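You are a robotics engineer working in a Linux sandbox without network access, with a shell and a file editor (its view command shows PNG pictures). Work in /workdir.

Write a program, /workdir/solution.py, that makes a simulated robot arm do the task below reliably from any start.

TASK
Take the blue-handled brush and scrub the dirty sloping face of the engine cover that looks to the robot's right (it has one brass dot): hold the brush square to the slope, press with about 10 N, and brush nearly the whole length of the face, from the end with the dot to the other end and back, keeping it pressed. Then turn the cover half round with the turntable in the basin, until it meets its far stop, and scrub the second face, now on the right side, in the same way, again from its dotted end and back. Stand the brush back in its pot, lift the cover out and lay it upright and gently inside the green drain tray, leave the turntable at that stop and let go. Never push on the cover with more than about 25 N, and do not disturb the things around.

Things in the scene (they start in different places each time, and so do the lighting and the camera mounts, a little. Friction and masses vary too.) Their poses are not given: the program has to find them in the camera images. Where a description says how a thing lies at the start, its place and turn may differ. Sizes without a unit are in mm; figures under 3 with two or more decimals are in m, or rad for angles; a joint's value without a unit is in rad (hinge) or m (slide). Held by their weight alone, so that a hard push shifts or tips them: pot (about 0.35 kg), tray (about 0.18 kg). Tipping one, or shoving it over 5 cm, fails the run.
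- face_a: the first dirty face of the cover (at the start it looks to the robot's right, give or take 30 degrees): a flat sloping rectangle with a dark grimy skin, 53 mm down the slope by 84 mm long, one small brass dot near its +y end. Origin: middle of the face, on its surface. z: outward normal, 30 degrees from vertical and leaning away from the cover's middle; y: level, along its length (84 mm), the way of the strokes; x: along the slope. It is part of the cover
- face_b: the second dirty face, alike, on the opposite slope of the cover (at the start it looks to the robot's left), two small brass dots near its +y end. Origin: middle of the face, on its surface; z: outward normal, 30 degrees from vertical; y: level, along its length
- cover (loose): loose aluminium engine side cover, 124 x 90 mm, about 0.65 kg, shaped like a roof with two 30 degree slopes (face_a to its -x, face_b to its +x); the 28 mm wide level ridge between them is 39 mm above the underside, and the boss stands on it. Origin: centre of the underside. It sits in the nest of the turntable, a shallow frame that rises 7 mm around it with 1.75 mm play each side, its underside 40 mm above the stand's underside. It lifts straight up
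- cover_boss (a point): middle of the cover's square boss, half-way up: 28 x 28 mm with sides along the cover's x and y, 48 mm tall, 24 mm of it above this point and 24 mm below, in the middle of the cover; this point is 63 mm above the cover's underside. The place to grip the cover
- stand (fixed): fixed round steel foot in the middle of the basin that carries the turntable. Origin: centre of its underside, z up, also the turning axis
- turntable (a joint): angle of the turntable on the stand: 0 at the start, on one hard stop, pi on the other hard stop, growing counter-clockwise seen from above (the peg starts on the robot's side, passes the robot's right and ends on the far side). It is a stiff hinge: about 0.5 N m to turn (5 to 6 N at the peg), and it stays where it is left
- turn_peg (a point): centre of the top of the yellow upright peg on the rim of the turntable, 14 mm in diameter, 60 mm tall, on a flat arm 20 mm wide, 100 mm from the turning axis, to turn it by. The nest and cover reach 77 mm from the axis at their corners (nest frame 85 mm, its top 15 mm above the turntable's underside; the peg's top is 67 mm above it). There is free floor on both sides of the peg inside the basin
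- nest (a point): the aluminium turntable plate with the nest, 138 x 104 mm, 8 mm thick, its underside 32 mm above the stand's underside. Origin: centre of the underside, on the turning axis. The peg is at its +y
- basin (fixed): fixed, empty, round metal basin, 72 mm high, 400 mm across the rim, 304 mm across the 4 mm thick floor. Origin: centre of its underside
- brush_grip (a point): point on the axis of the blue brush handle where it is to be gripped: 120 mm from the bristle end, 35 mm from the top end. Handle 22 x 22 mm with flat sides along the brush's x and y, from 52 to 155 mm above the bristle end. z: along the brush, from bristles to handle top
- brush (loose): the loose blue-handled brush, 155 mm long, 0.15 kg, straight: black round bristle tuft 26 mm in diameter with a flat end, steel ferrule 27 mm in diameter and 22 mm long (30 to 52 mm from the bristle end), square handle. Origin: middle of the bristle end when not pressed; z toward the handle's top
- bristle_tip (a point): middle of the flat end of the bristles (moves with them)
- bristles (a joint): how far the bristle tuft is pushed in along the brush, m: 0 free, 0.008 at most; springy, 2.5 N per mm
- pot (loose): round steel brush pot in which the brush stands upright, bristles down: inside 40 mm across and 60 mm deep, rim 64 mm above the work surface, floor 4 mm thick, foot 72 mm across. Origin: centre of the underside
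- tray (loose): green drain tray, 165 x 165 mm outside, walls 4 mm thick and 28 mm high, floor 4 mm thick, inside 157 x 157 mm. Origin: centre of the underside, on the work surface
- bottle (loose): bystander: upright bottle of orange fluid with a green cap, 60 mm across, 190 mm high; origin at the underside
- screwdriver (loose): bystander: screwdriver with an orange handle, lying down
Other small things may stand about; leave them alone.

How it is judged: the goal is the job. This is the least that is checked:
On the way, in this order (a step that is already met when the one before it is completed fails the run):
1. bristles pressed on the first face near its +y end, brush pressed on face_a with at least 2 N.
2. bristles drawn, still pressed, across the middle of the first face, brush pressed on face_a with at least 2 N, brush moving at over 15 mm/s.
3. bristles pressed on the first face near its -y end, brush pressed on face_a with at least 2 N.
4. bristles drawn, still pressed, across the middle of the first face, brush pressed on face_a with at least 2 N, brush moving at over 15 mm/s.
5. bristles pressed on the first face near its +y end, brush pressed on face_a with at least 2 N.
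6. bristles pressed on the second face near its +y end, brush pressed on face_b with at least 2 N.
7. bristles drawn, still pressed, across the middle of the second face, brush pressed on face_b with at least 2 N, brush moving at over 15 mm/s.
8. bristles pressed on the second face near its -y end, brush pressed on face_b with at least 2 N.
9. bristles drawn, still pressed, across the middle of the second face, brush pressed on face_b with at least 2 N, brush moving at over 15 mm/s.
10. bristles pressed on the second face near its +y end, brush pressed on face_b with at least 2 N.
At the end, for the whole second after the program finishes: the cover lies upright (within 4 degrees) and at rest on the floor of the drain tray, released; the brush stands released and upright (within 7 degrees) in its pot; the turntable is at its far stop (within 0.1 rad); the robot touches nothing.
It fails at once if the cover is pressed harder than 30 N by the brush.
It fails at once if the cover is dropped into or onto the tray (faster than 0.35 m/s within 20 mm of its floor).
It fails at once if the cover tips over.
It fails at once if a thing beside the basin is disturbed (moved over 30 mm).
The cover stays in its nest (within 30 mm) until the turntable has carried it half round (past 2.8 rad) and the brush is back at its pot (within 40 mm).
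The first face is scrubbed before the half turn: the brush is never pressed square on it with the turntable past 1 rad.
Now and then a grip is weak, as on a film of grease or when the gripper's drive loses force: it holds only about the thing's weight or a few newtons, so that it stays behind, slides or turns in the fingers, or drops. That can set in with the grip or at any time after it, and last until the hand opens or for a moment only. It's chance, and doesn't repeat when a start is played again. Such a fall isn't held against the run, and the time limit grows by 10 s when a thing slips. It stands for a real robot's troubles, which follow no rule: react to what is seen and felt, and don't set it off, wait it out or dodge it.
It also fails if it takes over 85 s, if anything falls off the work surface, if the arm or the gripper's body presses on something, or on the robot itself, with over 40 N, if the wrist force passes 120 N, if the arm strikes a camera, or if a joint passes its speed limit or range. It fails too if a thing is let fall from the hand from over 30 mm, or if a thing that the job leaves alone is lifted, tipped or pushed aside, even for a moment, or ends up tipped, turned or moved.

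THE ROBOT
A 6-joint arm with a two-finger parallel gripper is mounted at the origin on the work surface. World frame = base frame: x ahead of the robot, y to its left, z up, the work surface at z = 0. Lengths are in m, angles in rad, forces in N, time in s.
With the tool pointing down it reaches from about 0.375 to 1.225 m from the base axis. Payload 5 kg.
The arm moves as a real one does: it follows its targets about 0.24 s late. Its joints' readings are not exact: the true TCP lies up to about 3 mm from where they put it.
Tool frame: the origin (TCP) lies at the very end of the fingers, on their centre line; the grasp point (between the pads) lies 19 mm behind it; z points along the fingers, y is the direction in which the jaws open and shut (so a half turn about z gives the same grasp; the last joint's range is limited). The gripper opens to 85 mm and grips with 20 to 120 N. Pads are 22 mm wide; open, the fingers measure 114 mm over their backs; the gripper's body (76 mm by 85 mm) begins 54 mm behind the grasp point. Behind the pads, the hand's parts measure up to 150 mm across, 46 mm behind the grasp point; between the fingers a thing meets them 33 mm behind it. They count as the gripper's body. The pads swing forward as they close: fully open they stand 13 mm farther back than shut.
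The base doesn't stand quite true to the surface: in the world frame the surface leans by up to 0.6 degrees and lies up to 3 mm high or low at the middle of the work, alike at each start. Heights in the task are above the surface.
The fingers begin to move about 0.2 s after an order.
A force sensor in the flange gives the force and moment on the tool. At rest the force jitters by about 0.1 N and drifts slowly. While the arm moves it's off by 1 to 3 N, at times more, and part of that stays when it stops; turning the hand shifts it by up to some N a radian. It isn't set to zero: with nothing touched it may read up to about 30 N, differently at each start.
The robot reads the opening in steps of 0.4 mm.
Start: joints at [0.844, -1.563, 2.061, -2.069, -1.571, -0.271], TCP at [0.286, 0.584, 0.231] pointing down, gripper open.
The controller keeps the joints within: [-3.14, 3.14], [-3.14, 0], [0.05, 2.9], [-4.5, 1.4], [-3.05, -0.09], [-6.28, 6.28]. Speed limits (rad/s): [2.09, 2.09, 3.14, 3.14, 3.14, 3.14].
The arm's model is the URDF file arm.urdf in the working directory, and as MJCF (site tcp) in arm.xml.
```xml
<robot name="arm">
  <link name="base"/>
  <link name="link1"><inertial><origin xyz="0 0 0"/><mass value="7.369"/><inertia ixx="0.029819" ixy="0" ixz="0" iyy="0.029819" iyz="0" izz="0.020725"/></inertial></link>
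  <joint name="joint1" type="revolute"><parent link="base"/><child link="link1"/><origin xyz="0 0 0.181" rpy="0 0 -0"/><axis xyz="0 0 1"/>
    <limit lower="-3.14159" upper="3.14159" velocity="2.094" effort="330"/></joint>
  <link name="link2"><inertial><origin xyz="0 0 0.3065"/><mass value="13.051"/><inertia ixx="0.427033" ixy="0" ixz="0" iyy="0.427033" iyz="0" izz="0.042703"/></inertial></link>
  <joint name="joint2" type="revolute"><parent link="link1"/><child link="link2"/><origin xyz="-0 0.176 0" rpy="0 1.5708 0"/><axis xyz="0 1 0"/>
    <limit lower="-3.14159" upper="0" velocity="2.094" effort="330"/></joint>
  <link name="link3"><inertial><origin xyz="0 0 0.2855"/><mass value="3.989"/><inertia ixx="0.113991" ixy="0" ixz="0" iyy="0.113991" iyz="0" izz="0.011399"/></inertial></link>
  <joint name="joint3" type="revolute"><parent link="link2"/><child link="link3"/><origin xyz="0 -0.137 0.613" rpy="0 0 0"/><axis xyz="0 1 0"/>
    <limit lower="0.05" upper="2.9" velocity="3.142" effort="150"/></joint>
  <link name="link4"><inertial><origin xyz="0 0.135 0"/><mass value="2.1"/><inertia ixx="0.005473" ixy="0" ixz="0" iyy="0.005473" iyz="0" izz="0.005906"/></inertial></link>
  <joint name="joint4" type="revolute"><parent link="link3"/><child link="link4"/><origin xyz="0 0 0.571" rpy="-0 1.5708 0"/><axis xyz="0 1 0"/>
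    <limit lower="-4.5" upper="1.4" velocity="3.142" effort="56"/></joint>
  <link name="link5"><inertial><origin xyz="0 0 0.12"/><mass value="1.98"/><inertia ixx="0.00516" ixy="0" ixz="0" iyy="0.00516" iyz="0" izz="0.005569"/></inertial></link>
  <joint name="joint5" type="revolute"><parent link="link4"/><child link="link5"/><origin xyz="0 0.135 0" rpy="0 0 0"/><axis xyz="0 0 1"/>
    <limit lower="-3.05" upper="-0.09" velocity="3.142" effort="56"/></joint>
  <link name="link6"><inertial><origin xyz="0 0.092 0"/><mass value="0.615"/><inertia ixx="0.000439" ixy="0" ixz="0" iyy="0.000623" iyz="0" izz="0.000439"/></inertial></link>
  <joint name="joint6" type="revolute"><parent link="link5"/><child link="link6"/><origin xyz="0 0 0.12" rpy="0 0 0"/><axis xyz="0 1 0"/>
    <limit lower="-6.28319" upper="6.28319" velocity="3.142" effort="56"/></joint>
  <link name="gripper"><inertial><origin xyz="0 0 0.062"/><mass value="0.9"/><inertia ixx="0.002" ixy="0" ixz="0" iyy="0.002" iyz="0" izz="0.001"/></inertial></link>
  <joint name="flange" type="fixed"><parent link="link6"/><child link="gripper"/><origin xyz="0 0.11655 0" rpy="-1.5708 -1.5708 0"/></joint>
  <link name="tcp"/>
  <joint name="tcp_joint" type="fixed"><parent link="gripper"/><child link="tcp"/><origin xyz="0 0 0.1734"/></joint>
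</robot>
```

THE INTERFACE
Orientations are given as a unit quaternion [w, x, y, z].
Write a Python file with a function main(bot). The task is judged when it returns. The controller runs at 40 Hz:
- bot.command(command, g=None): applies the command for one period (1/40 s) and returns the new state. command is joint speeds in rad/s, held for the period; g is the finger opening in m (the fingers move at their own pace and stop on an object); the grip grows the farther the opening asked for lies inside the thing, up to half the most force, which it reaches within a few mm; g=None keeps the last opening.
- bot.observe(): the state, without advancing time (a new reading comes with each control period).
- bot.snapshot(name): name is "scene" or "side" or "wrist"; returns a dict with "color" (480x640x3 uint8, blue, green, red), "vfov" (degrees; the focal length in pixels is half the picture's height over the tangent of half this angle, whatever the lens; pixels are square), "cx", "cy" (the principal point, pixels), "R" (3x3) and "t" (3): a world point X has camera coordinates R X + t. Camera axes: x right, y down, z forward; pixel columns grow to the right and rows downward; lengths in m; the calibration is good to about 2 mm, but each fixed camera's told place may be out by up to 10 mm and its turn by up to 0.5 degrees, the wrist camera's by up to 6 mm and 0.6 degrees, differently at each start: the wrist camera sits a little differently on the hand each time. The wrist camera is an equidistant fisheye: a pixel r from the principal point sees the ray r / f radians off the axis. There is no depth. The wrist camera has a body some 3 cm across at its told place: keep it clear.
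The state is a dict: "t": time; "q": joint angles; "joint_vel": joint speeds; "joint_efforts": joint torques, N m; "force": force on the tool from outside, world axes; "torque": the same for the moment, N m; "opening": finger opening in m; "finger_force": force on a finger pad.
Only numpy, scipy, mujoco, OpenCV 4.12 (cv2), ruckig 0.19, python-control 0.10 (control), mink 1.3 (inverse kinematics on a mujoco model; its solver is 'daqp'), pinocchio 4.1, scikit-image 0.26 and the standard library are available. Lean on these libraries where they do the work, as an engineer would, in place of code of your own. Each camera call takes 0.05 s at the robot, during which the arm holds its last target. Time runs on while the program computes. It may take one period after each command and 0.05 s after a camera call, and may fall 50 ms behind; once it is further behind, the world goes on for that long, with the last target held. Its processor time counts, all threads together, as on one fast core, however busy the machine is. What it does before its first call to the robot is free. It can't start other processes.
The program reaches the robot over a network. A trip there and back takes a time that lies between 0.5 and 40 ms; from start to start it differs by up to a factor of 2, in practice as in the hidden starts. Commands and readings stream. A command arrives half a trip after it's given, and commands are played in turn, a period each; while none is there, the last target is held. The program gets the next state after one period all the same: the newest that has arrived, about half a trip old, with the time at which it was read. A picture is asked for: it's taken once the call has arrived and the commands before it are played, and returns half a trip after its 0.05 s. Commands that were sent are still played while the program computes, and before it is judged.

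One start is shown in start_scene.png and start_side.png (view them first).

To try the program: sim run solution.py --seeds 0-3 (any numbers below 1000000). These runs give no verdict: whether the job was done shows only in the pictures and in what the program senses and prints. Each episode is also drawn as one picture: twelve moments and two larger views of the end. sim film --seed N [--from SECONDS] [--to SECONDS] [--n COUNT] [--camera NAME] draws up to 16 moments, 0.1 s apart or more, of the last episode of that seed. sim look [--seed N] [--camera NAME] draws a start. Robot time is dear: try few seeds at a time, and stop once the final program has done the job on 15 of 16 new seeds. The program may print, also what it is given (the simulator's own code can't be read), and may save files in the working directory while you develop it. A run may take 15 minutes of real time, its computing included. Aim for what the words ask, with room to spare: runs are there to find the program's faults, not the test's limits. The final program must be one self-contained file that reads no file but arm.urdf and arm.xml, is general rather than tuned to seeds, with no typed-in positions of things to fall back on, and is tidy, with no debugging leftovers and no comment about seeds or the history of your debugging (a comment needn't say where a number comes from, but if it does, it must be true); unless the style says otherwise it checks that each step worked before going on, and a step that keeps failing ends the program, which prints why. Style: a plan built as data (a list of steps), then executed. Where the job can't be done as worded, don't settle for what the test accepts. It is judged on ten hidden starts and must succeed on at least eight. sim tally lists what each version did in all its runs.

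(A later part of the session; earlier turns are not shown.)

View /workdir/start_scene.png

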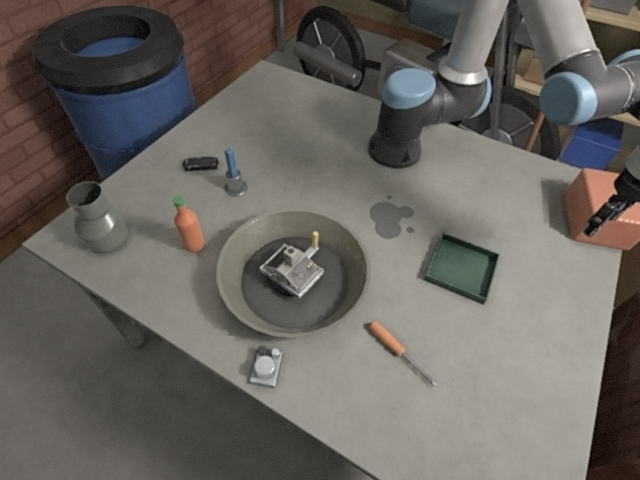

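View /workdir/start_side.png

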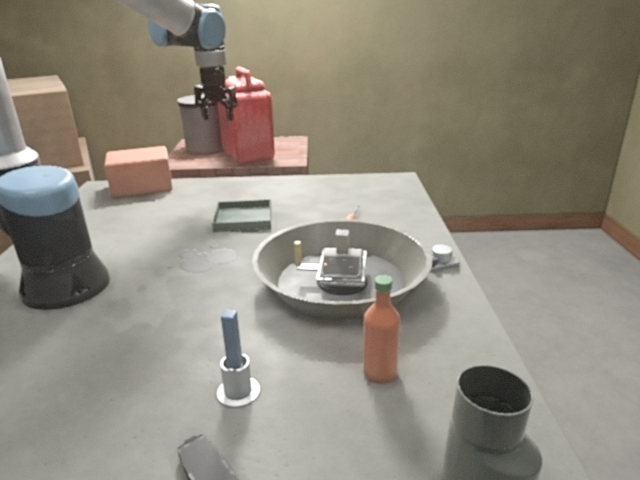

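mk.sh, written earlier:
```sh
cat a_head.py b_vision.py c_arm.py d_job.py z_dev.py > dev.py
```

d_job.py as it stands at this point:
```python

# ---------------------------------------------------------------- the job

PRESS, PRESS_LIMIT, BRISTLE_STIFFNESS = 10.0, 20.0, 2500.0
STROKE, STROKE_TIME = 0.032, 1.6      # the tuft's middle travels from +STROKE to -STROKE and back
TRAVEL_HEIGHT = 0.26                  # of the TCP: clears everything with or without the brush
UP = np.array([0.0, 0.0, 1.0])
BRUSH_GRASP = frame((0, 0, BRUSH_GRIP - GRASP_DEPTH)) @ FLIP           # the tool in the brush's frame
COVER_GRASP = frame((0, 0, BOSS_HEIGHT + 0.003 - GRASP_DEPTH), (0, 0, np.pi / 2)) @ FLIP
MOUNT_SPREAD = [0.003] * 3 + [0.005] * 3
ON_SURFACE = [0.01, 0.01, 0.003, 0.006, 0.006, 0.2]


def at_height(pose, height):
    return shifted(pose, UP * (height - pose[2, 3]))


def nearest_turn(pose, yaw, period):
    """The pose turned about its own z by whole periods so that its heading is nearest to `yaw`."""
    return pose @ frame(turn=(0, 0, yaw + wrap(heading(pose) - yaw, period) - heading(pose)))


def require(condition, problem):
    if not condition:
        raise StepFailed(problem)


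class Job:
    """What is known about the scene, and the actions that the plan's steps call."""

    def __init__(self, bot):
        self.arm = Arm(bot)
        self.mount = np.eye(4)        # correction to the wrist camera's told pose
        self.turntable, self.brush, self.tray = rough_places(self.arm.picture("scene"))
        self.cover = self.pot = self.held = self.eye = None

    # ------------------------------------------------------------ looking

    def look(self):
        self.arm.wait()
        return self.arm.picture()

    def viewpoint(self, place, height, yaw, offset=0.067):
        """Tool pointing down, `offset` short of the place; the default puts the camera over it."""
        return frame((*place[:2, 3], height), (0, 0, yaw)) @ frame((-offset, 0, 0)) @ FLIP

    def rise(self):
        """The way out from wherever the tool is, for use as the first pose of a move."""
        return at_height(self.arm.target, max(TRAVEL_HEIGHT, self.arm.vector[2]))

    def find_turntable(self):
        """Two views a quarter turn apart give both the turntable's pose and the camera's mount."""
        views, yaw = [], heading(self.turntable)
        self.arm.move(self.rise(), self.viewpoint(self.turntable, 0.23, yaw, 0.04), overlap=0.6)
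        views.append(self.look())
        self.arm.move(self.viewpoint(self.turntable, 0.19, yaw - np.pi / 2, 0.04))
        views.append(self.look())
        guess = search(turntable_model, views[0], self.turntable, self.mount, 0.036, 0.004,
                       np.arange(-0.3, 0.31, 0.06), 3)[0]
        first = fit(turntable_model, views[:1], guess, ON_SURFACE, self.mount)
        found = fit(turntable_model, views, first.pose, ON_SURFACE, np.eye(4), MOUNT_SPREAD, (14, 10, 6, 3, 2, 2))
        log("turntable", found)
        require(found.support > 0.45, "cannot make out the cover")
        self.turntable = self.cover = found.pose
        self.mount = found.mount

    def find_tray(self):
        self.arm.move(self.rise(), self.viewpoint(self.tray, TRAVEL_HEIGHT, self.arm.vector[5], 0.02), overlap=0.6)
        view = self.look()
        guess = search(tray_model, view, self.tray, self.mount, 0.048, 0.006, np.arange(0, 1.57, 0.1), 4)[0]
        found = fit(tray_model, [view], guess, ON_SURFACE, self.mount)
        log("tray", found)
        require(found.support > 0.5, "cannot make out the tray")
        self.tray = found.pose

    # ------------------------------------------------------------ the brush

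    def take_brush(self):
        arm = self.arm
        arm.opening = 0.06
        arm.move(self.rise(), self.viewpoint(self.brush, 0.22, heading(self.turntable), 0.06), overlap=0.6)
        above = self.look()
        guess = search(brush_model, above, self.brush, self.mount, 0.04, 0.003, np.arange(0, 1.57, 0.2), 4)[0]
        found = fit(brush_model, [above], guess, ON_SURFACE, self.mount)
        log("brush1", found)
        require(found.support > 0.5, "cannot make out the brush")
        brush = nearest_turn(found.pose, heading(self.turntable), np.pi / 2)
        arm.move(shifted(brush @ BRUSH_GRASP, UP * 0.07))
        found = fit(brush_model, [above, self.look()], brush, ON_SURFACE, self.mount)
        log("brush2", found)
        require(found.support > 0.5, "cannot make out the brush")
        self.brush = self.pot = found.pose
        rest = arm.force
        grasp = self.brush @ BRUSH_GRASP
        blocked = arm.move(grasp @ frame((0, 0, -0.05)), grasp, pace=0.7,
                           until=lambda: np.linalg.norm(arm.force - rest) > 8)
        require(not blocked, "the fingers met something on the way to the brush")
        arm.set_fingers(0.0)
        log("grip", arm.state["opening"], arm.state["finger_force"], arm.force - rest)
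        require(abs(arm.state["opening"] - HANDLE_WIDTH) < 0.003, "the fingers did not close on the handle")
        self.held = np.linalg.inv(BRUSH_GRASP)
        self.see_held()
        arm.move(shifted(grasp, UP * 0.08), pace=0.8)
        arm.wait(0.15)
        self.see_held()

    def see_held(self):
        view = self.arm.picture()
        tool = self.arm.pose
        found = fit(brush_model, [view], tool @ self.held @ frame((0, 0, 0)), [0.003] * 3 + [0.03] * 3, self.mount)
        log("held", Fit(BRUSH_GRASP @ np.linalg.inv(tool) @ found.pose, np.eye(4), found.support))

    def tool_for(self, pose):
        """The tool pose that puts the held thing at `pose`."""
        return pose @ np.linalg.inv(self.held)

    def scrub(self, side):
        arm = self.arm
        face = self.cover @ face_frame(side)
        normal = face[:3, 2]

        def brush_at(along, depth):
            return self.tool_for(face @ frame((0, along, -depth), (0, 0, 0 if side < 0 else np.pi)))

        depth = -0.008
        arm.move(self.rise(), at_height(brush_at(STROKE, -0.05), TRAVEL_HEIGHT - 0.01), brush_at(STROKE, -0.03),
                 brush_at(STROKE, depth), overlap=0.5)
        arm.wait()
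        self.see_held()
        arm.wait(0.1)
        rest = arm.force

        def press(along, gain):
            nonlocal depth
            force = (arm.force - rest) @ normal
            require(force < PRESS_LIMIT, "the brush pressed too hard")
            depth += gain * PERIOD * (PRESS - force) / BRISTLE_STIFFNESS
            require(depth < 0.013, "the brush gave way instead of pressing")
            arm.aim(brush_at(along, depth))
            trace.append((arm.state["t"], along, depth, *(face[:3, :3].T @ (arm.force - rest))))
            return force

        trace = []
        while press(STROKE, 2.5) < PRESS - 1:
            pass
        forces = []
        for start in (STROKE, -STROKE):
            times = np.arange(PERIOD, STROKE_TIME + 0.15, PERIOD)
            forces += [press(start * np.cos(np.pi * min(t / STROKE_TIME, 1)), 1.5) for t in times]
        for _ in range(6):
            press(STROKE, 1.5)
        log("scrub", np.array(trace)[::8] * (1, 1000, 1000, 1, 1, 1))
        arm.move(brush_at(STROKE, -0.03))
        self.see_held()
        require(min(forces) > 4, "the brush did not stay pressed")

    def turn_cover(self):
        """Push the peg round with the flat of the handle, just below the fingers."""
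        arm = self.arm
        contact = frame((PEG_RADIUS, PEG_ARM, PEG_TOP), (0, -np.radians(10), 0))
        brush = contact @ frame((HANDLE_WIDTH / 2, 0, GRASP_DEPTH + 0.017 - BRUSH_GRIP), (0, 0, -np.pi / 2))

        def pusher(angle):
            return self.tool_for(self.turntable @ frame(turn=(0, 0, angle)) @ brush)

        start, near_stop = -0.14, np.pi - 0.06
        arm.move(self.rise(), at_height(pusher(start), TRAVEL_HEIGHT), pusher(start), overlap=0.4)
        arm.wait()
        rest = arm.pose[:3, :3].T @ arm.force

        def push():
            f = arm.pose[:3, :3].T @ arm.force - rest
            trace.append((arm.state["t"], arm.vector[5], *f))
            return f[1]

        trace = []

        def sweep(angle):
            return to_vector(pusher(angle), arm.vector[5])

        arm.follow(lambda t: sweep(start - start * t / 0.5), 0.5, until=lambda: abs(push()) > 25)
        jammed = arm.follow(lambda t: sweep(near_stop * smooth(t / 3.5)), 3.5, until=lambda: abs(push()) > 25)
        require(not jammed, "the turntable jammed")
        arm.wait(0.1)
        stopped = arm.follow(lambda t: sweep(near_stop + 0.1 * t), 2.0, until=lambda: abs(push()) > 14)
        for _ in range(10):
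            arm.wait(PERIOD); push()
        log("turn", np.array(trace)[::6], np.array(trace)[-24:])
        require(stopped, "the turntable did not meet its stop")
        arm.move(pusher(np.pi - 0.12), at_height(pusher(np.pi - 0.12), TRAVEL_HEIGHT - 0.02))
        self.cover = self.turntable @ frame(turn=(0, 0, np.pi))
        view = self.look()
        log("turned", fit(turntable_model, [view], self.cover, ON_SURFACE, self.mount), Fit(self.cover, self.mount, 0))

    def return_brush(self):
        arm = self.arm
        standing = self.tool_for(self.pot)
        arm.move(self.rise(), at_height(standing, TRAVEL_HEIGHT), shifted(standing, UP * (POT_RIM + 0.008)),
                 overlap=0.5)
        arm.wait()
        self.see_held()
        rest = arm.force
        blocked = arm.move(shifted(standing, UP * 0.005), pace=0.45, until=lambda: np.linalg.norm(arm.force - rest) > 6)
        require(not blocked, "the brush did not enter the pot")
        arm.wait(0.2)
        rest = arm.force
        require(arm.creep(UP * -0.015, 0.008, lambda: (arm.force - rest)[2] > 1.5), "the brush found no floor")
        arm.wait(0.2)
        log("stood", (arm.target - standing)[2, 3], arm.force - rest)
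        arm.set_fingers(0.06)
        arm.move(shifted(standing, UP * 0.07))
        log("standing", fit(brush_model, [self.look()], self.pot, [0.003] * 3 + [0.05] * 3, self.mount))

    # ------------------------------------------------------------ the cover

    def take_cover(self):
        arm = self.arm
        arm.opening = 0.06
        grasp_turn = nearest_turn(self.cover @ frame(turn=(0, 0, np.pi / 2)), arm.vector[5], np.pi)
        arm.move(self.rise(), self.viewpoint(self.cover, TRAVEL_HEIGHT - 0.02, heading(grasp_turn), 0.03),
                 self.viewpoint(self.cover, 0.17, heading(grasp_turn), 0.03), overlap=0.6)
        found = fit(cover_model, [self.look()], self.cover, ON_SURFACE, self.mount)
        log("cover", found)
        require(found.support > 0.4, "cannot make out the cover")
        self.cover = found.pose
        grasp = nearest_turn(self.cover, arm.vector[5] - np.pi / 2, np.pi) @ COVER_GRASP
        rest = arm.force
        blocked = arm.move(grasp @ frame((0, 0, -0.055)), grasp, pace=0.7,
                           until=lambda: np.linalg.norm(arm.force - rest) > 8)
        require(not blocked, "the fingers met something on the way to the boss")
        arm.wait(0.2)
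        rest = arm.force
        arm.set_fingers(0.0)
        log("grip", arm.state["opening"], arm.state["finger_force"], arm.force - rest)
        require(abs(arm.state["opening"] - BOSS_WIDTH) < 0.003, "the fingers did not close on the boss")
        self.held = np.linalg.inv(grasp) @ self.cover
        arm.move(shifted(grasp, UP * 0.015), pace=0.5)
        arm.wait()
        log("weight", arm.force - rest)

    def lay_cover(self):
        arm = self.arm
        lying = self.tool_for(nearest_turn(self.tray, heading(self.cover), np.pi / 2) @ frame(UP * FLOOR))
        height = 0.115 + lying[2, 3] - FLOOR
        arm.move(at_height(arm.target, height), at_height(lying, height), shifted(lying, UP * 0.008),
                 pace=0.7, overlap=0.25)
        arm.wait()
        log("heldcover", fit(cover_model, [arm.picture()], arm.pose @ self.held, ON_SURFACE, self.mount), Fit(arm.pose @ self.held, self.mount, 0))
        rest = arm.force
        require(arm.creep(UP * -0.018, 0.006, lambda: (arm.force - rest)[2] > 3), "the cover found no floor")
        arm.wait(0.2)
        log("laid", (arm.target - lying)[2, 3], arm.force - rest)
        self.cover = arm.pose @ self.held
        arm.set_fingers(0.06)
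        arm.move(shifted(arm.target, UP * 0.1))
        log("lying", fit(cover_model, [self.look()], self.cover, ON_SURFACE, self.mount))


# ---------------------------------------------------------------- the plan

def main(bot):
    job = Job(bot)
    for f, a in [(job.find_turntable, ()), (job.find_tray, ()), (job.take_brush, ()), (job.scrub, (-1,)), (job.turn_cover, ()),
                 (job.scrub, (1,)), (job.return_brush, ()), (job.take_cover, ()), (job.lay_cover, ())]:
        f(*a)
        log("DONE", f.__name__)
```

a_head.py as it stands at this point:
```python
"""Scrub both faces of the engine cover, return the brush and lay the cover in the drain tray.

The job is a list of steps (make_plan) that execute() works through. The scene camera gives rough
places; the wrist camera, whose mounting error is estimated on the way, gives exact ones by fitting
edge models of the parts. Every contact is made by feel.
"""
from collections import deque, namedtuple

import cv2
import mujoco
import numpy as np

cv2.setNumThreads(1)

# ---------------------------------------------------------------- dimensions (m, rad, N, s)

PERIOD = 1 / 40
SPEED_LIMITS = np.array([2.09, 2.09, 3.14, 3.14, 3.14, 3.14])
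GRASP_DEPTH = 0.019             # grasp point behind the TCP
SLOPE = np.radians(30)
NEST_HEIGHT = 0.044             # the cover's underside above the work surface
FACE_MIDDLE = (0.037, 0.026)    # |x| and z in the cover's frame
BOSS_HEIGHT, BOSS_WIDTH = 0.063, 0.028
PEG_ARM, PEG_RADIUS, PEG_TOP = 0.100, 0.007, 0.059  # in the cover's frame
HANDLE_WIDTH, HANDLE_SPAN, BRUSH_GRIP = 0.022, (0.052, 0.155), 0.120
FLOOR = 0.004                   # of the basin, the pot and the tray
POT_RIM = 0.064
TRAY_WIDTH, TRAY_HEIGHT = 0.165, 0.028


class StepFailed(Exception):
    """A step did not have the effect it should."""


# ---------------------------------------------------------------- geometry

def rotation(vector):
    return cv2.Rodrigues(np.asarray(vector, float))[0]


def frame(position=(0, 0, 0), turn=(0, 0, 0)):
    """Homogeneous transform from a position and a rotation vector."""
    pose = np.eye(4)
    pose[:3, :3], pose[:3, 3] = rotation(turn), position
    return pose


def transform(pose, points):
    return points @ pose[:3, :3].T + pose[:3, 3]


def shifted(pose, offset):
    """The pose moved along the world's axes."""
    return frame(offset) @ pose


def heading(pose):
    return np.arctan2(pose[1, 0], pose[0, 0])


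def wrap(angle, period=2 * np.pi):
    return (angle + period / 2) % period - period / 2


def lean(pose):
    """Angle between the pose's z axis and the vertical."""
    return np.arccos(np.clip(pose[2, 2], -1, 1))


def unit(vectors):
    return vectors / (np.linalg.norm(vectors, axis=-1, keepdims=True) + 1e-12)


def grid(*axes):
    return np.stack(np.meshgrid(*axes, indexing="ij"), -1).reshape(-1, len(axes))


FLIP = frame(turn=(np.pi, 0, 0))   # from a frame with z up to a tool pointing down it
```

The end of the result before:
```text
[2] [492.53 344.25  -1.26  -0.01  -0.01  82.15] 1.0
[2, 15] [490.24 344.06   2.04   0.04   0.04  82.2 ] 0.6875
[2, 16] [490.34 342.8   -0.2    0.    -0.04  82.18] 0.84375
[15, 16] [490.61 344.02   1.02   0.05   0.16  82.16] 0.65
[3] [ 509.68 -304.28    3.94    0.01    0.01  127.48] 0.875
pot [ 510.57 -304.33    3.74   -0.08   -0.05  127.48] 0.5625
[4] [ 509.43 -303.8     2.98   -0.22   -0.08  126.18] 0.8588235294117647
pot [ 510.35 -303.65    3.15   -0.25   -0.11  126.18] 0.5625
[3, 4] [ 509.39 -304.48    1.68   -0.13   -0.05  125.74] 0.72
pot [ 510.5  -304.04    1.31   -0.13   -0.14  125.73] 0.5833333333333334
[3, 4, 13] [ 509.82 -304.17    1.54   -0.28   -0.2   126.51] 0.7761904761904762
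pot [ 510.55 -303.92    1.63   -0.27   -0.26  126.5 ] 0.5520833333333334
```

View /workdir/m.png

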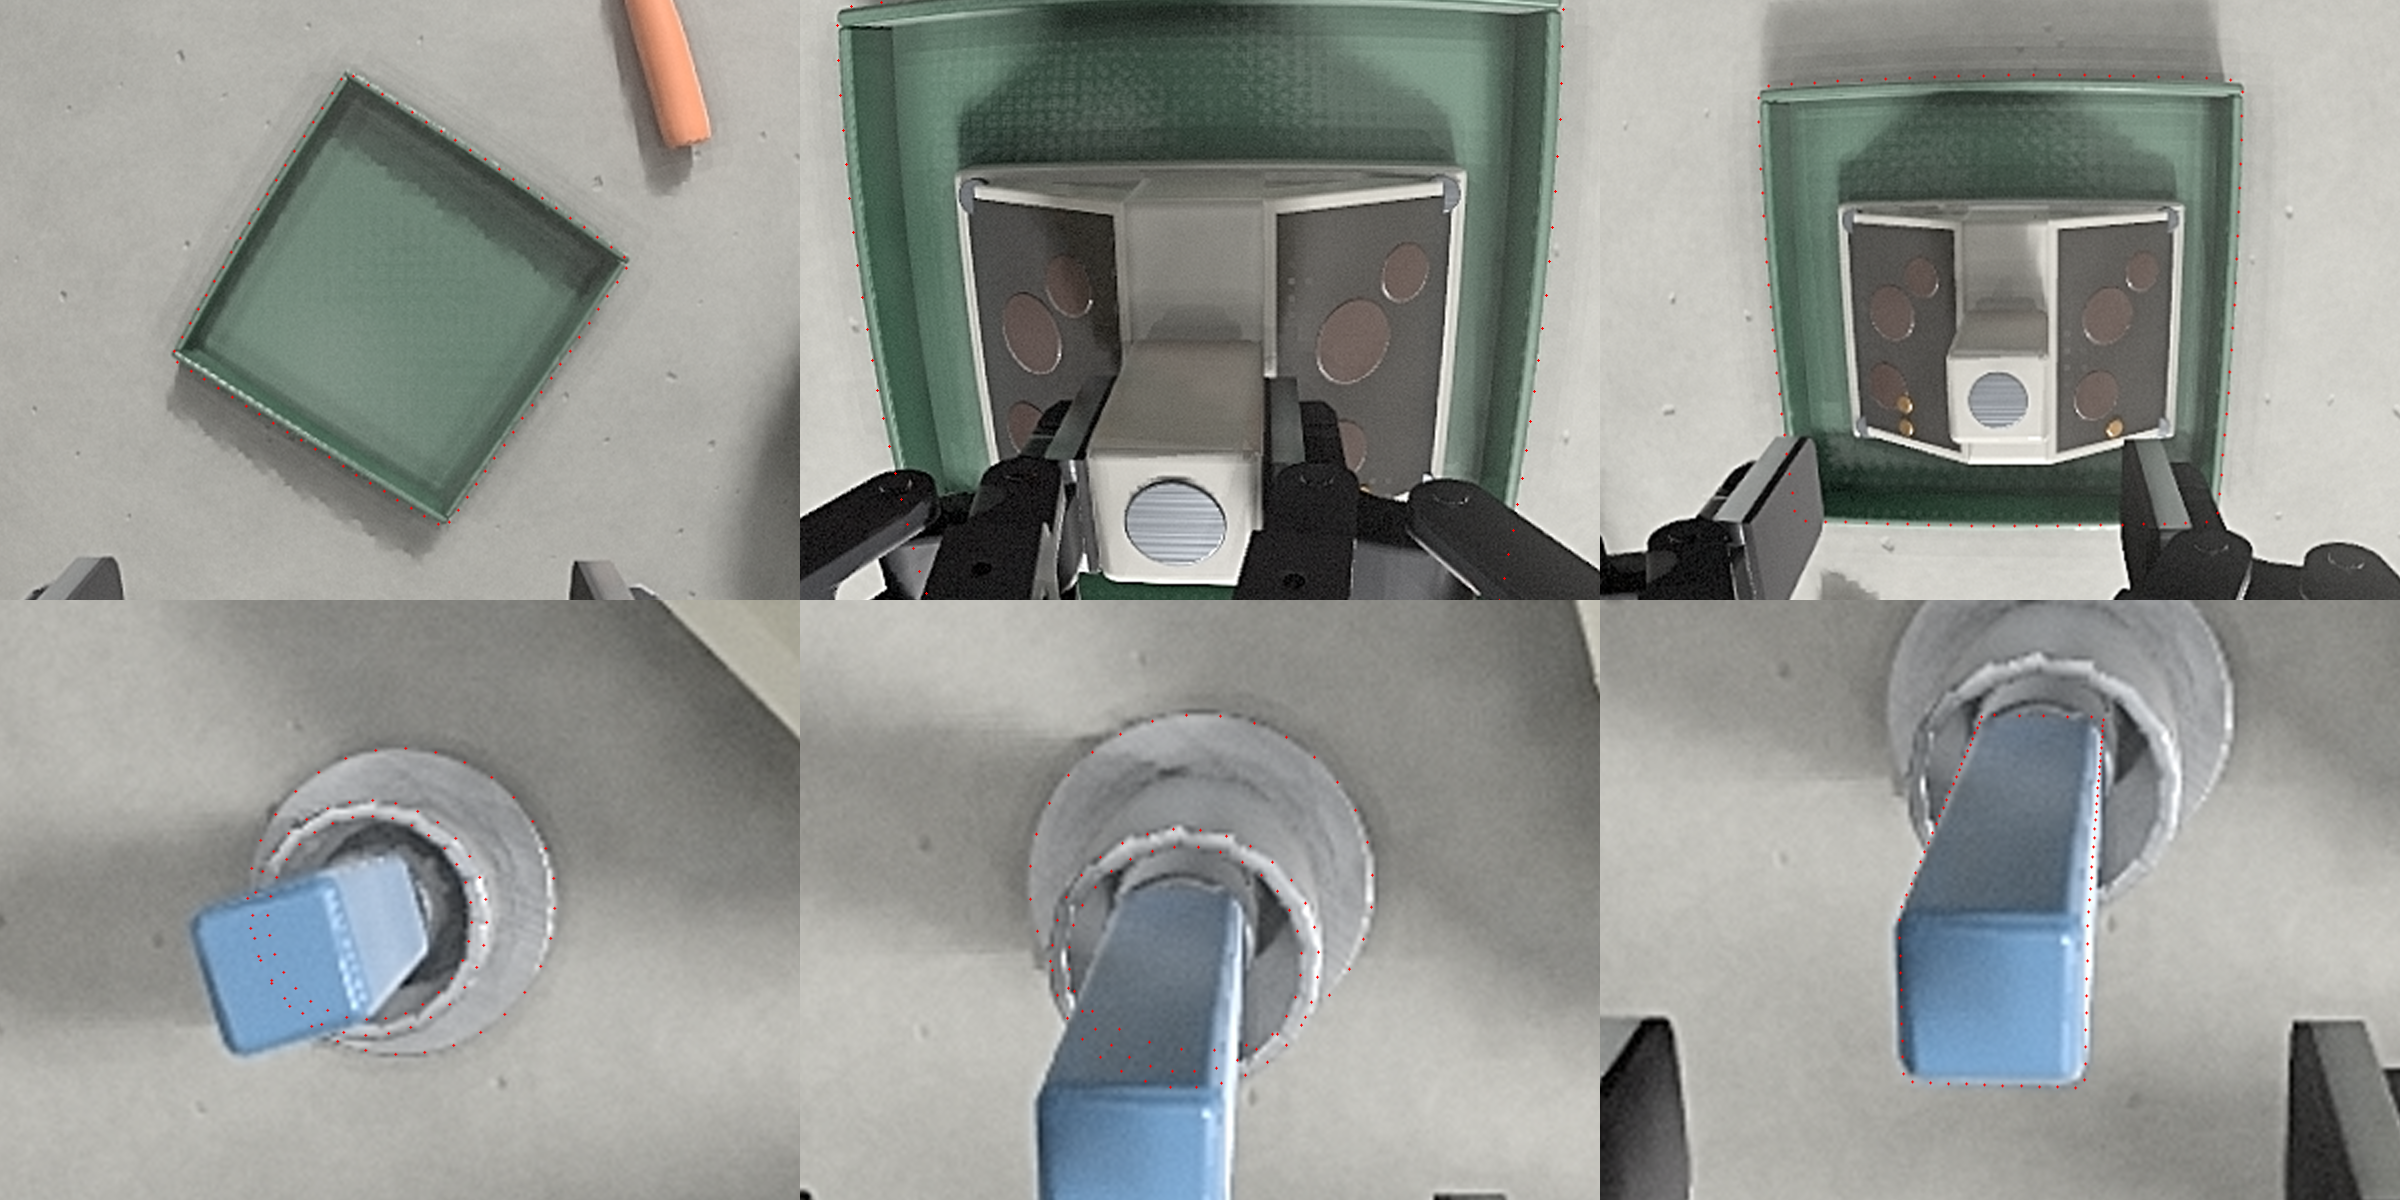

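```bash
cd /workdir; python3 - <<'E'
s=open('d_job.py').read()
s=s.replace("fit(tray_model, [view], guess, ON_SURFACE, self.mount)","fit(tray_model, [view], guess, ON_SURFACE, self.mount, shrink=0.002)\n        self.tray_view = view")
s=s.replace("guess, ON_SURFACE, self.mount)\n        log(\"brush1\"","guess, ON_SURFACE, self.mount, shrink=0.001)\n        log(\"brush1\"").replace("brush, ON_SURFACE, self.mount)\n        log(\"brush2\"","brush, ON_SURFACE, self.mount, shrink=0.001)\n        log(\"brush2\"")
s=s.replace("[0.003] * 3 + [0.03] * 3, self.mount)","[0.003] * 3 + [0.03] * 3, self.mount, shrink=0.001)").replace("[0.003] * 3 + [0.05] * 3, self.mount)","[0.003] * 3 + [0.05] * 3, self.mount, shrink=0.001)")
s=s.replace('''        log("scrub", np.array(trace)[::8] * (1, 1000, 1000, 1, 1, 1))''','''        log("scrub", depth, min(forces), float(np.mean(forces)), max(forces))''')
s=s.replace('''        log("turn", np.array(trace)[::6], np.array(trace)[-24:])''','''        log("turn", arm.vector[5] - heading(pusher(0)), np.array(trace)[-1], base)''')
s=s.replace("        stopped = arm.follow(lambda t: sweep(near_stop + 0.1 * t), 2.0, until=lambda: abs(push()) > 14)","        base = push()\n        stopped = arm.follow(lambda t: sweep(near_stop + 0.1 * t), 2.0, until=lambda: abs(push() - base) > 5)").replace("np.pi - 0.06","np.pi - 0.03")
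s=s.replace('''shifted(lying, UP * 0.008),
                 pace=0.7, overlap=0.25)
        arm.wait()
''','''shifted(lying, UP * 0.035),
                 pace=0.7, overlap=0.25)
        view = self.look()
        found = fit(tray_model, [self.tray_view, view], self.tray, ON_SURFACE, self.mount, shrink=0.002)
        log("tray2", found)
        self.tray = found.pose
        lying = self.tool_for(nearest_turn(self.tray, heading(self.cover), np.pi / 2) @ frame(UP * FLOOR))
        arm.move(shifted(lying, UP * 0.005), pace=0.4)
        arm.wait()
''').replace("UP * -0.018, 0.006, lambda: (arm.force - rest)[2] > 3","UP * -0.012, 0.004, lambda: (arm.force - rest)[2] > 2.5")
open('d_job.py','w').write(s)
E
sed -i 's/^TRAY_WIDTH, TRAY_HEIGHT = 0.165, 0.028/TRAY_WIDTH, TRAY_HEIGHT = 0.161, 0.028   # the width as it shows in pictures/' a_head.py
cat > run.sh <<'E'
sh mk.sh; sim run dev.py --seeds $1 > last.out; 
python3 - <<'F'
import re
t=open('last.out').read()
for b in re.split(r'(?m)^(?=seed \d+:)',t)[1:]:
    print("\n".join(l for l in b.split("\n") if l.strip() and 'drawn' not in l and 'printed:' not in l).replace("peaks (forces smoothed over 0.04 s; joint_speed as a share of its limit): ",""))
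    k=re.search(r'KEY (\S+)',b)
    import os
    if k and os.environ.get('V'):print("".join('     '+l for l in open(f'd/r_{k[1]}.txt') if 'DONE' not in l))
F
grep drawn last.out | head -1
E
V=1 sh run.sh 2-9
```

```text
seed 2: ran (53.79 s, 0.07 s of it while the program computed)
  {'wrist_N': 23.43, 'joint_speed': 0.75}
    KEY 290080_0
     3.9 turntable [608.3 -23.9  43.    0.2  -0.4  67.6] s=0.92 m=[ 1.   4.2  1.  -0.1  0.1  0. ]
     5.5 tray [ 481.1 -376.4   -0.4   -0.    -0.    79.2] s=0.99
     7.8 brush1 [487.8 436.3   4.   -0.    0.   75.6] s=0.90
     8.5 brush2 [487.7 435.1   3.   -0.1   0.   78.3] s=0.69
     10.0 grip 0.02138 62.08 [-0.78  0.29  0.92]
     10.0 held [ 1.1 -0.4 -0.8 -0.3  0.1 -0.8] s=0.66
     10.7 held [ 0.1 -2.  -0.1 -1.   0.6 -0.6] s=0.67
     13.1 held [ 0.2  0.5 -1.2  0.1  0.5 -0.4] s=0.68
     18.7 scrub 0.007816 8.309 9.373 10.94
     19.1 held [-0.1  0.4 -0.5  0.1  0.1 -0.4] s=0.72
     26.7 turn 3.182 [ 26.69   2.79   4.67 -27.22   4.51] -9.131
     27.8 turned [ 607.2  -25.1   42.5    0.7    0.3 -111.5] s=0.77 [ 608.3  -23.9   43.     0.5    0.3 -112.4] s=0.00
     30.0 held [ 0.2  0.2 -1.   0.   0.6 -0.3] s=0.65
     35.8 scrub 0.007868 7.135 9.379 10.85
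     36.1 held [-0.1  0.3 -0.6  0.   0.2 -0.3] s=0.69
     38.3 held [ 0.2 -2.  -0.3 -0.9  0.6 -0.5] s=0.65
     40.5 stood -0.0012 [-0.95 -0.14  4.49]
     41.8 standing [488.7 434.7   2.6  -0.3  -0.2  78.7] s=0.69
     43.9 cover [ 606.9  -22.    42.3    0.5    0.5 -112.3] s=0.94
     45.6 grip 0.02738 60.74 [0.76 1.05 2.39]
     46.4 weight [ 0.28  0.47 -7.25]
     49.0 tray2 [ 480.5 -375.8   -6.2    0.    -0.1   79.1] s=0.84
     50.1 heldcover [ 479.4 -375.7    2.     0.2    0.2 -100.9] s=0.68 [ 480.1 -375.4    2.4    0.1    0.1 -100.9] s=0.00
     51.0 laid 0.0025 [-2.04  2.07 12.61]
     52.4 lying [ 480.  -375.9    0.6    0.3    0.3 -101. ] s=0.96

seed 3: ran (51.85 s, 0.18 s of it while the program computed)
  {'wrist_N': 28.15, 'joint_speed': 0.75}
    KEY 288707_0
     3.8 turntable [540.5  34.4  46.6   0.4  -0.4  93.1] s=0.91 m=[ 0.1  0.4 -0.4 -0.  -0.2 -0. ]
     5.4 tray [366.6 442.3   0.5  -0.   -0.   83. ] s=0.93
     8.0 brush1 [ 473.9 -298.6    4.    -0.     0.    31.5] s=0.90
     8.9 brush2 [ 474.8 -298.     1.9   -0.2   -0.3  119.2] s=0.68
     10.4 grip 0.02138 62.09 [-0.09  0.27  0.92]
     10.4 held [ 0.9 -2.1 -0.6 -0.6 -0.2 -0.1] s=0.68
     11.2 held [ 0.3 -0.5  0.7  0.   0.3 -0.7] s=0.68
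     12.8 held [ 0.3  0.8 -0.9  0.6  0.2  0.5] s=0.74
     18.4 scrub 0.007019 8.328 9.338 10.6
     18.7 held [ 0.1  0.5 -0.2  0.5 -0.2  0.5] s=0.74
     26.4 turn 3.189 [ 26.36   3.24   0.19 -25.16   4.55] -7.612
     27.4 turned [540.2  33.3  46.5   0.6   0.3 -86.3] s=0.73 [540.5  34.4  46.6   0.4   0.4 -86.9] s=0.00
     29.7 held [ 0.3  0.7 -0.6  0.6  0.3  0.2] s=0.68
     35.3 scrub 0.006943 6.578 9.159 10.48
     35.6 held [ 0.2  0.2  0.1  0.4 -0.1  0.6] s=0.65
     37.2 held [ 0.3 -0.3  0.6  0.2  0.2 -0.7] s=0.73
     39.3 stood -0.0008 [-0.35  0.87  4.13]
     40.6 standing [ 476.5 -295.8    1.4   -0.4   -1.4  118.6] s=0.80
     42.3 cover [538.3  36.2  46.7   0.4   0.3 -86.7] s=0.94
     44.0 grip 0.02738 60.9 [ 0.31 -0.67  2.41]
     44.8 weight [ 0.53  0.54 -7.89]
     47.5 tray2 [367.  443.9   0.2   0.   -0.   83. ] s=0.68
     48.6 heldcover [366.9 445.2   9.5   0.2   0.1 -97. ] s=0.70 [367.8 444.4  10.1   0.2   0.  -97. ] s=0.00
     49.0 laid 0.0043 [-1.35 -1.37  9.52]
     50.4 lying [368.  445.7  10.2   0.3   0.3 -97.2] s=0.95

seed 4: ran (19.88 s, 0.14 s of it while the program computed)
  {'wrist_N': 8.95, 'joint_speed': 0.75}
      File "/workdir/dev.py", line 634, in scrub
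        require(min(forces) > 4, "the brush did not stay pressed")
        ~~~~~~~^^^^^^^^^^^^^^^^^^^^^^^^^^^^^^^^^^^^^^^^^^^^^^^^^^^
      File "/workdir/dev.py", line 503, in require
        raise StepFailed(problem)
    program.StepFailed: the brush did not stay pressed
    KEY 240124_0
     3.8 turntable [560.5  59.2  40.2   0.5  -0.3  67.5] s=0.93 m=[-0.1 -0.7  0.  -0.1 -0.1 -0. ]
     5.5 tray [391.4 477.8  -0.1   0.   -0.    4.2] s=0.99
     8.3 brush1 [ 426.2 -358.7    4.1    0.     0.     0.5] s=0.75
     9.2 brush2 [ 426.8 -357.     3.    -0.1   -0.    90.7] s=0.64
     10.6 grip 0.02138 61.93 [-0.18  0.5   0.58]
     10.6 held [ 0.7 -2.4 -0.6 -0.7  0.4 -0.1] s=0.55
     11.4 held [-0.9 -1.8 -0.5 -0.4  1.2 -0.1] s=0.56
     13.2 held [ 0.8 -1.5 -0.1 -0.6 -0.4 -0. ] s=0.54
     18.2 scrub 0.007157 3.436 6.208 10.03
     18.5 held [-1.8 -0.8  1.  -0.2 -0.9 -0.1] s=0.40
     Traceback (most recent call last):
       File "/workdir/dev.py", line 771, in main
         try: _main(_Bot(bot))
              ~~~~~^^^^^^^^^^^
       File "/workdir/dev.py", line 751, in main
         f(*a)
         ~^^^^
       File "/workdir/dev.py", line 634, in scrub
         require(min(forces) > 4, "the brush did not stay pressed")
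         ~~~~~~~^^^^^^^^^^^^^^^^^^^^^^^^^^^^^^^^^^^^^^^^^^^^^^^^^^^
       File "/workdir/dev.py", line 503, in require
         raise StepFailed(problem)
     program.StepFailed: the brush did not stay pressed
     

seed 5: ran (53.19 s, 0.12 s of it while the program computed)
  {'wrist_N': 22.31, 'joint_speed': 0.75}
    KEY 305771_0
     4.0 turntable [664.6 -14.8  41.2   0.4  -0.3  77.5] s=0.92 m=[ 1.5 -3.1 -0.7  0.2 -0.  -0. ]
     5.6 tray [ 432.8 -314.3   -0.3   -0.    -0.    74.8] s=0.80
     7.5 brush1 [362.  303.9   4.2   0.   -0.   13.1] s=0.75
     8.4 brush2 [362.  305.    3.6  -0.1  -0.1 105.2] s=0.74
     9.8 grip 0.02138 62.51 [-0.65 -0.21  1.18]
     9.8 held [ 0.9 -1.3 -0.1 -0.5 -0.9 -0.1] s=0.56
     10.6 held [ 1.1 -0.9  0.6 -0.4 -0.9 -0.3] s=0.68
     12.7 held [ 0.6 -1.7 -0.6 -0.6  0.1 -0.2] s=0.69
     18.2 scrub 0.005973 8.742 9.646 10.81
     18.5 held [ 0.3 -1.9 -0.1 -0.7 -0.2 -0.3] s=0.67
     26.1 turn 3.182 [ 26.15   2.96  -7.11 -39.2    5.95] -22.23
     27.2 turned [ 663.8  -16.1   41.     0.5    0.3 -102. ] s=0.75 [ 664.6  -14.8   41.2    0.3    0.4 -102.5] s=0.00
     29.5 held [ 0.7  0.4 -0.5  0.3  0.3  0.2] s=0.51
     35.1 scrub 0.005888 8.998 9.911 10.97
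     35.4 held [ 0.3 -0.5 -0.2 -0.1 -0.1  0.2] s=0.52
     37.5 held [ 1.1 -0.9  0.4 -0.4 -0.8 -0.3] s=0.64
     39.7 stood -0.001 [-0.39  0.12  4.33]
     41.0 standing [362.2 305.5   3.4   0.2  -0.1 106. ] s=0.84
     42.9 cover [ 662.7  -12.7   41.4    0.5    0.4 -102.4] s=0.97
     44.6 grip 0.02738 61.12 [0.19 0.17 1.84]
     45.4 weight [ 0.02  0.24 -6.17]
     48.0 tray2 [ 431.9 -313.8   -4.7   -0.    -0.1   74.8] s=0.69
     49.1 heldcover [ 430.6 -313.2    3.6    0.1    0.1 -105.3] s=0.67 [ 431.5 -313.3    4.     0.1    0.1 -105.2] s=0.00
     50.4 laid 0.0007 [-1.57  1.49 13.92]
     51.8 lying [ 431.7 -313.9    0.7    0.3    0.1 -105.4] s=0.94

seed 6: ran (54.32 s, 0.12 s of it while the program computed)
  {'wrist_N': 22.12, 'joint_speed': 0.75}
    KEY 259607_0
     4.1 turntable [ 555.8 -124.4   47.5    0.3   -0.2   82.5] s=0.94 m=[ 1.7  0.6 -0.  -0.1 -0.1 -0. ]
     5.6 tray [ 485.2 -421.4    0.1    0.     0.    -2. ] s=1.00
     8.0 brush1 [491.1 407.5   4.1   0.    0.   20.7] s=0.85
     8.9 brush2 [492.5 407.9   6.9  -0.2  -0.3 108.6] s=0.78
     10.4 grip 0.02138 62.32 [-0.    0.36  0.74]
     10.4 held [-0.  -1.6  0.9 -0.6 -0.   0.3] s=0.64
     11.2 held [-0.3 -1.6  0.9 -0.6  0.1  0.5] s=0.67
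     13.7 held [ 0.9  0.2 -0.5  0.1 -0.6 -0.2] s=0.67
     19.4 scrub 0.009093 8.103 9.289 10.32
     19.7 held [ 0.5  0.4  0.2  0.1 -1.1 -0. ] s=0.67
     27.4 turn 3.192 [ 27.38   3.06  13.18 -19.05   3.42] -2.947
     28.5 turned [ 555.1 -124.9   46.9    0.5    0.3  -96.4] s=0.78 [ 555.8 -124.4   47.5    0.2    0.4  -97.5] s=0.00
     30.7 held [-0.3 -1.7  1.  -0.6  0.2  0.4] s=0.62
     36.5 scrub 0.008855 6.644 9.116 10.63
     36.8 held [-0.4 -1.3  1.  -0.4 -0.6 -0.1] s=0.61
     39.2 held [-0.4 -1.7  0.9 -0.6  0.2  0.6] s=0.66
     41.4 stood -0.0012 [-0.52 -0.46  4.33]
     42.7 standing [493.5 409.5   6.3   0.2  -1.5 108.3] s=0.79
     44.8 cover [ 554.  -122.3   46.6    0.4    0.3  -97.4] s=0.97
     46.5 grip 0.02738 60.88 [-0.14 -0.5   2.14]
     47.3 weight [ 0.03 -0.1  -6.23]
     49.7 tray2 [ 485.  -420.7   -2.5    0.1   -0.    -2. ] s=0.84
     50.8 heldcover [ 484.3 -419.9    5.4    0.2    0.1  -91.9] s=0.77 [ 484.7 -420.2    6.2    0.1    0.2  -92. ] s=0.00
     51.5 laid 0.0034 [-1.73  2.59 12.74]
     52.9 lying [ 485.2 -420.5    4.7    0.2    0.2  -91.9] s=0.97

seed 7: ran (53.22 s, 0.17 s of it while the program computed)
  {'wrist_N': 37.54, 'joint_speed': 0.75}
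    KEY 278511_0
     4.1 turntable [626.8 -68.4  44.7   0.3  -0.3  75. ] s=0.92 m=[-1.7  0.7  0.1 -0.2 -0.  -0. ]
     6.0 tray [462.4 448.2   0.4   0.   -0.   17.3] s=0.99
     8.6 brush1 [ 420.4 -266.6    4.1    0.    -0.    54.5] s=0.88
     9.4 brush2 [ 420.6 -266.7    0.9    0.1   -0.    55.3] s=0.77
     10.9 grip 0.02138 62.18 [0.13 0.63 0.83]
     10.9 held [-0.4 -1.1 -0.7 -0.5  0.6 -0.3] s=0.54
     11.7 held [-1.9 -1.  -0.1 -0.6  1.3 -0.3] s=0.52
     13.3 held [-0.5 -0.2 -1.5 -0.1  0.5 -0.3] s=0.58
     19.1 scrub 0.007922 8.828 9.663 10.33
     19.4 held [-0.9 -0.5 -0.6 -0.3 -0.1 -0.2] s=0.59
     26.9 turn 3.177 [ 26.95   2.92  -0.6  -34.74   7.65] -17.78
     28.0 turned [ 625.5  -69.6   44.4    0.6    0.3 -104.5] s=0.72 [ 626.8  -68.4   44.7    0.3    0.3 -105. ] s=0.00
     30.3 held [-0.6  0.6 -1.1  0.2  0.7 -0.5] s=0.67
     36.0 scrub 0.00761 7.112 9.382 10.59
     36.4 held [-0.9  0.2 -0.3 -0.   0.3 -0.6] s=0.68
     38.0 held [-1.9 -1.3 -0.  -0.6  1.4 -0.1] s=0.56
     40.1 stood -0.0012 [-1.    0.21  4.7 ]
     41.5 standing [ 420.3 -266.1    0.9    0.5    0.    55.6] s=0.74
     43.3 cover [ 625.5  -66.6   44.7    0.2    0.4 -104.8] s=0.92
     45.0 grip 0.02738 60.09 [ 0.21 -0.68  1.77]
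     45.8 weight [ 0.17  0.23 -5.44]
     48.9 tray2 [461.8 450.1  -1.9   0.    0.1  17.4] s=0.69
     49.9 heldcover [463.2 451.1   7.8   0.2   0.2 -72.3] s=0.69 [463.1 450.9   8.7   0.1   0.  -72.5] s=0.00
     50.4 laid 0.0043 [-1.45 -0.63  9.28]
     51.8 lying [463.5 451.5   8.4   0.2   0.2 -72.5] s=0.91

seed 8: ran (51.61 s, 0.12 s of it while the program computed)
  {'wrist_N': 21.88, 'joint_speed': 0.75}
    KEY 278462_0
     3.7 turntable [553.   47.4  46.    0.2  -0.5 103.3] s=0.93 m=[-1.5  1.6  0.2 -0.1  0.1  0. ]
     5.3 tray [387.6 352.1  -0.5   0.   -0.    4.9] s=0.82
     7.5 brush1 [ 466.7 -251.9    4.    -0.    -0.    51.5] s=0.82
     8.6 brush2 [ 466.2 -251.8    1.8   -0.1   -0.1  141.9] s=0.59
     10.0 grip 0.02138 62.42 [0.26 0.22 0.32]
     10.0 held [-0.  -0.3 -0.2 -0.1  0.3 -0.3] s=0.67
     10.8 held [-0.8 -0.6 -0.  -0.3  0.6 -0.3] s=0.71
     12.5 held [-0.4  0.2 -1.   0.   0.7  0. ] s=0.66
     18.0 scrub 0.007425 7.698 9.288 10.81
     18.3 held [-0.5 -2.   0.3 -1.1  0.3  0.5] s=0.69
     26.0 turn 3.191 [ 26.03   3.42  -7.46 -10.6    2.21] 5.912
     27.1 turned [552.6  46.7  45.2   0.8   0.3 -76.1] s=0.73 [553.   47.4  46.    0.5   0.2 -76.7] s=0.00
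     29.4 held [-0.7  1.2 -0.2  0.4  0.9 -0.4] s=0.73
     35.0 scrub 0.007313 6.585 9.254 10.75
     35.3 held [-0.7  1.1  0.5  0.2  0.3 -0.4] s=0.74
     36.9 held [-0.9 -0.6 -0.1 -0.3  0.7 -0.4] s=0.73
     39.1 stood -0.0012 [-0.78  0.63  4.45]
     40.4 standing [ 466.5 -251.6    1.7   -0.1   -0.3  142. ] s=0.82
     42.0 cover [550.2  48.6  45.4   0.6   0.5 -76.3] s=0.93
     43.7 grip 0.02738 60.74 [0.03 0.8  2.91]
     44.5 weight [-0.15  0.42 -7.93]
     47.0 tray2 [387.9 351.8   1.4  -0.   -0.1   4.9] s=0.74
     48.1 heldcover [386.8 350.7   9.3  -0.    0.  -85.2] s=0.73 [387.2 351.5  10.   -0.1  -0.  -85.1] s=0.00
     48.8 laid 0.0032 [-1.94 -2.11 11.48]
     50.2 lying [387.6 351.6   8.3   0.3   0.3 -85.4] s=0.89

seed 9: ran (53.35 s, 0.12 s of it while the program computed)
  {'wrist_N': 19.04, 'joint_speed': 0.75}
    KEY 277623_0
8 run
     4.1 turntable [639.5 -58.5  44.8   0.2  -0.6 103.2] s=0.92 m=[ 2.   0.4 -0.1  0.2  0.1  0. ]
     5.6 tray [ 426.5 -300.9   -0.7    0.     0.     8.5] s=0.97
     7.4 brush1 [491.3 256.8   4.    0.   -0.   31.7] s=1.00
     8.3 brush2 [491.5 256.9   4.1  -0.   -0.1 121.7] s=0.74
     9.7 grip 0.02138 62.35 [-0.18  0.    0.7 ]
     9.7 held [-0.  -2.3 -1.2 -0.8 -0.5 -0.5] s=0.74
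     10.5 held [ 0.  -0.8  0.2 -0.1 -0.1 -0.4] s=0.69
     12.5 held [ 0.5 -2.2 -0.1 -0.8 -0.2 -0.5] s=0.75
     18.4 scrub 0.008549 8.787 9.676 10.64
     18.7 held [ 0.2 -2.3  0.3 -0.8 -0.4 -0.4] s=0.78
     26.3 turn 3.184 [ 26.32   3.41  14.47 -18.36   2.17] -5.007
     27.4 turned [639.2 -59.8  44.6   0.6   0.3 -76.3] s=0.76 [639.5 -58.5  44.8   0.5   0.2 -76.8] s=0.00
     29.6 held [ 0.6 -2.  -0.4 -0.7 -0.3 -0.3] s=0.74
     35.8 scrub 0.008723 9.061 9.872 10.87
     36.1 held [ 0.4 -1.8 -0.1 -0.7 -0.5 -0.5] s=0.74
     38.1 held [ 0.  -0.9  0.3 -0.1 -0.1 -0. ] s=0.74
     40.2 stood -0.0012 [-1.02 -0.3   4.28]
     41.5 standing [493.  258.6   3.5   0.1  -1.  121.5] s=0.71
     43.4 cover [637.2 -57.5  44.7   0.5   0.3 -76.8] s=0.97
     45.1 grip 0.02738 61.5 [0.39 0.88 2.19]
     45.9 weight [-0.01  0.15 -8.84]
     48.4 tray2 [ 421.9 -301.3   -1.5    0.1    0.1    8.5] s=0.69
     49.4 heldcover [ 421.  -300.8    6.7    0.     0.2  -81.4] s=0.71 [ 421.6 -300.8    7.     0.     0.2  -81.5] s=0.00
     50.6 laid 0.0015 [-1.23  1.27 13.  ]
     52.0 lying [ 421.7 -301.4    4.1    0.2    0.3  -81.5] s=0.95

seed 2 drawn, picture: /workdir/pics/film_29_2.png
```

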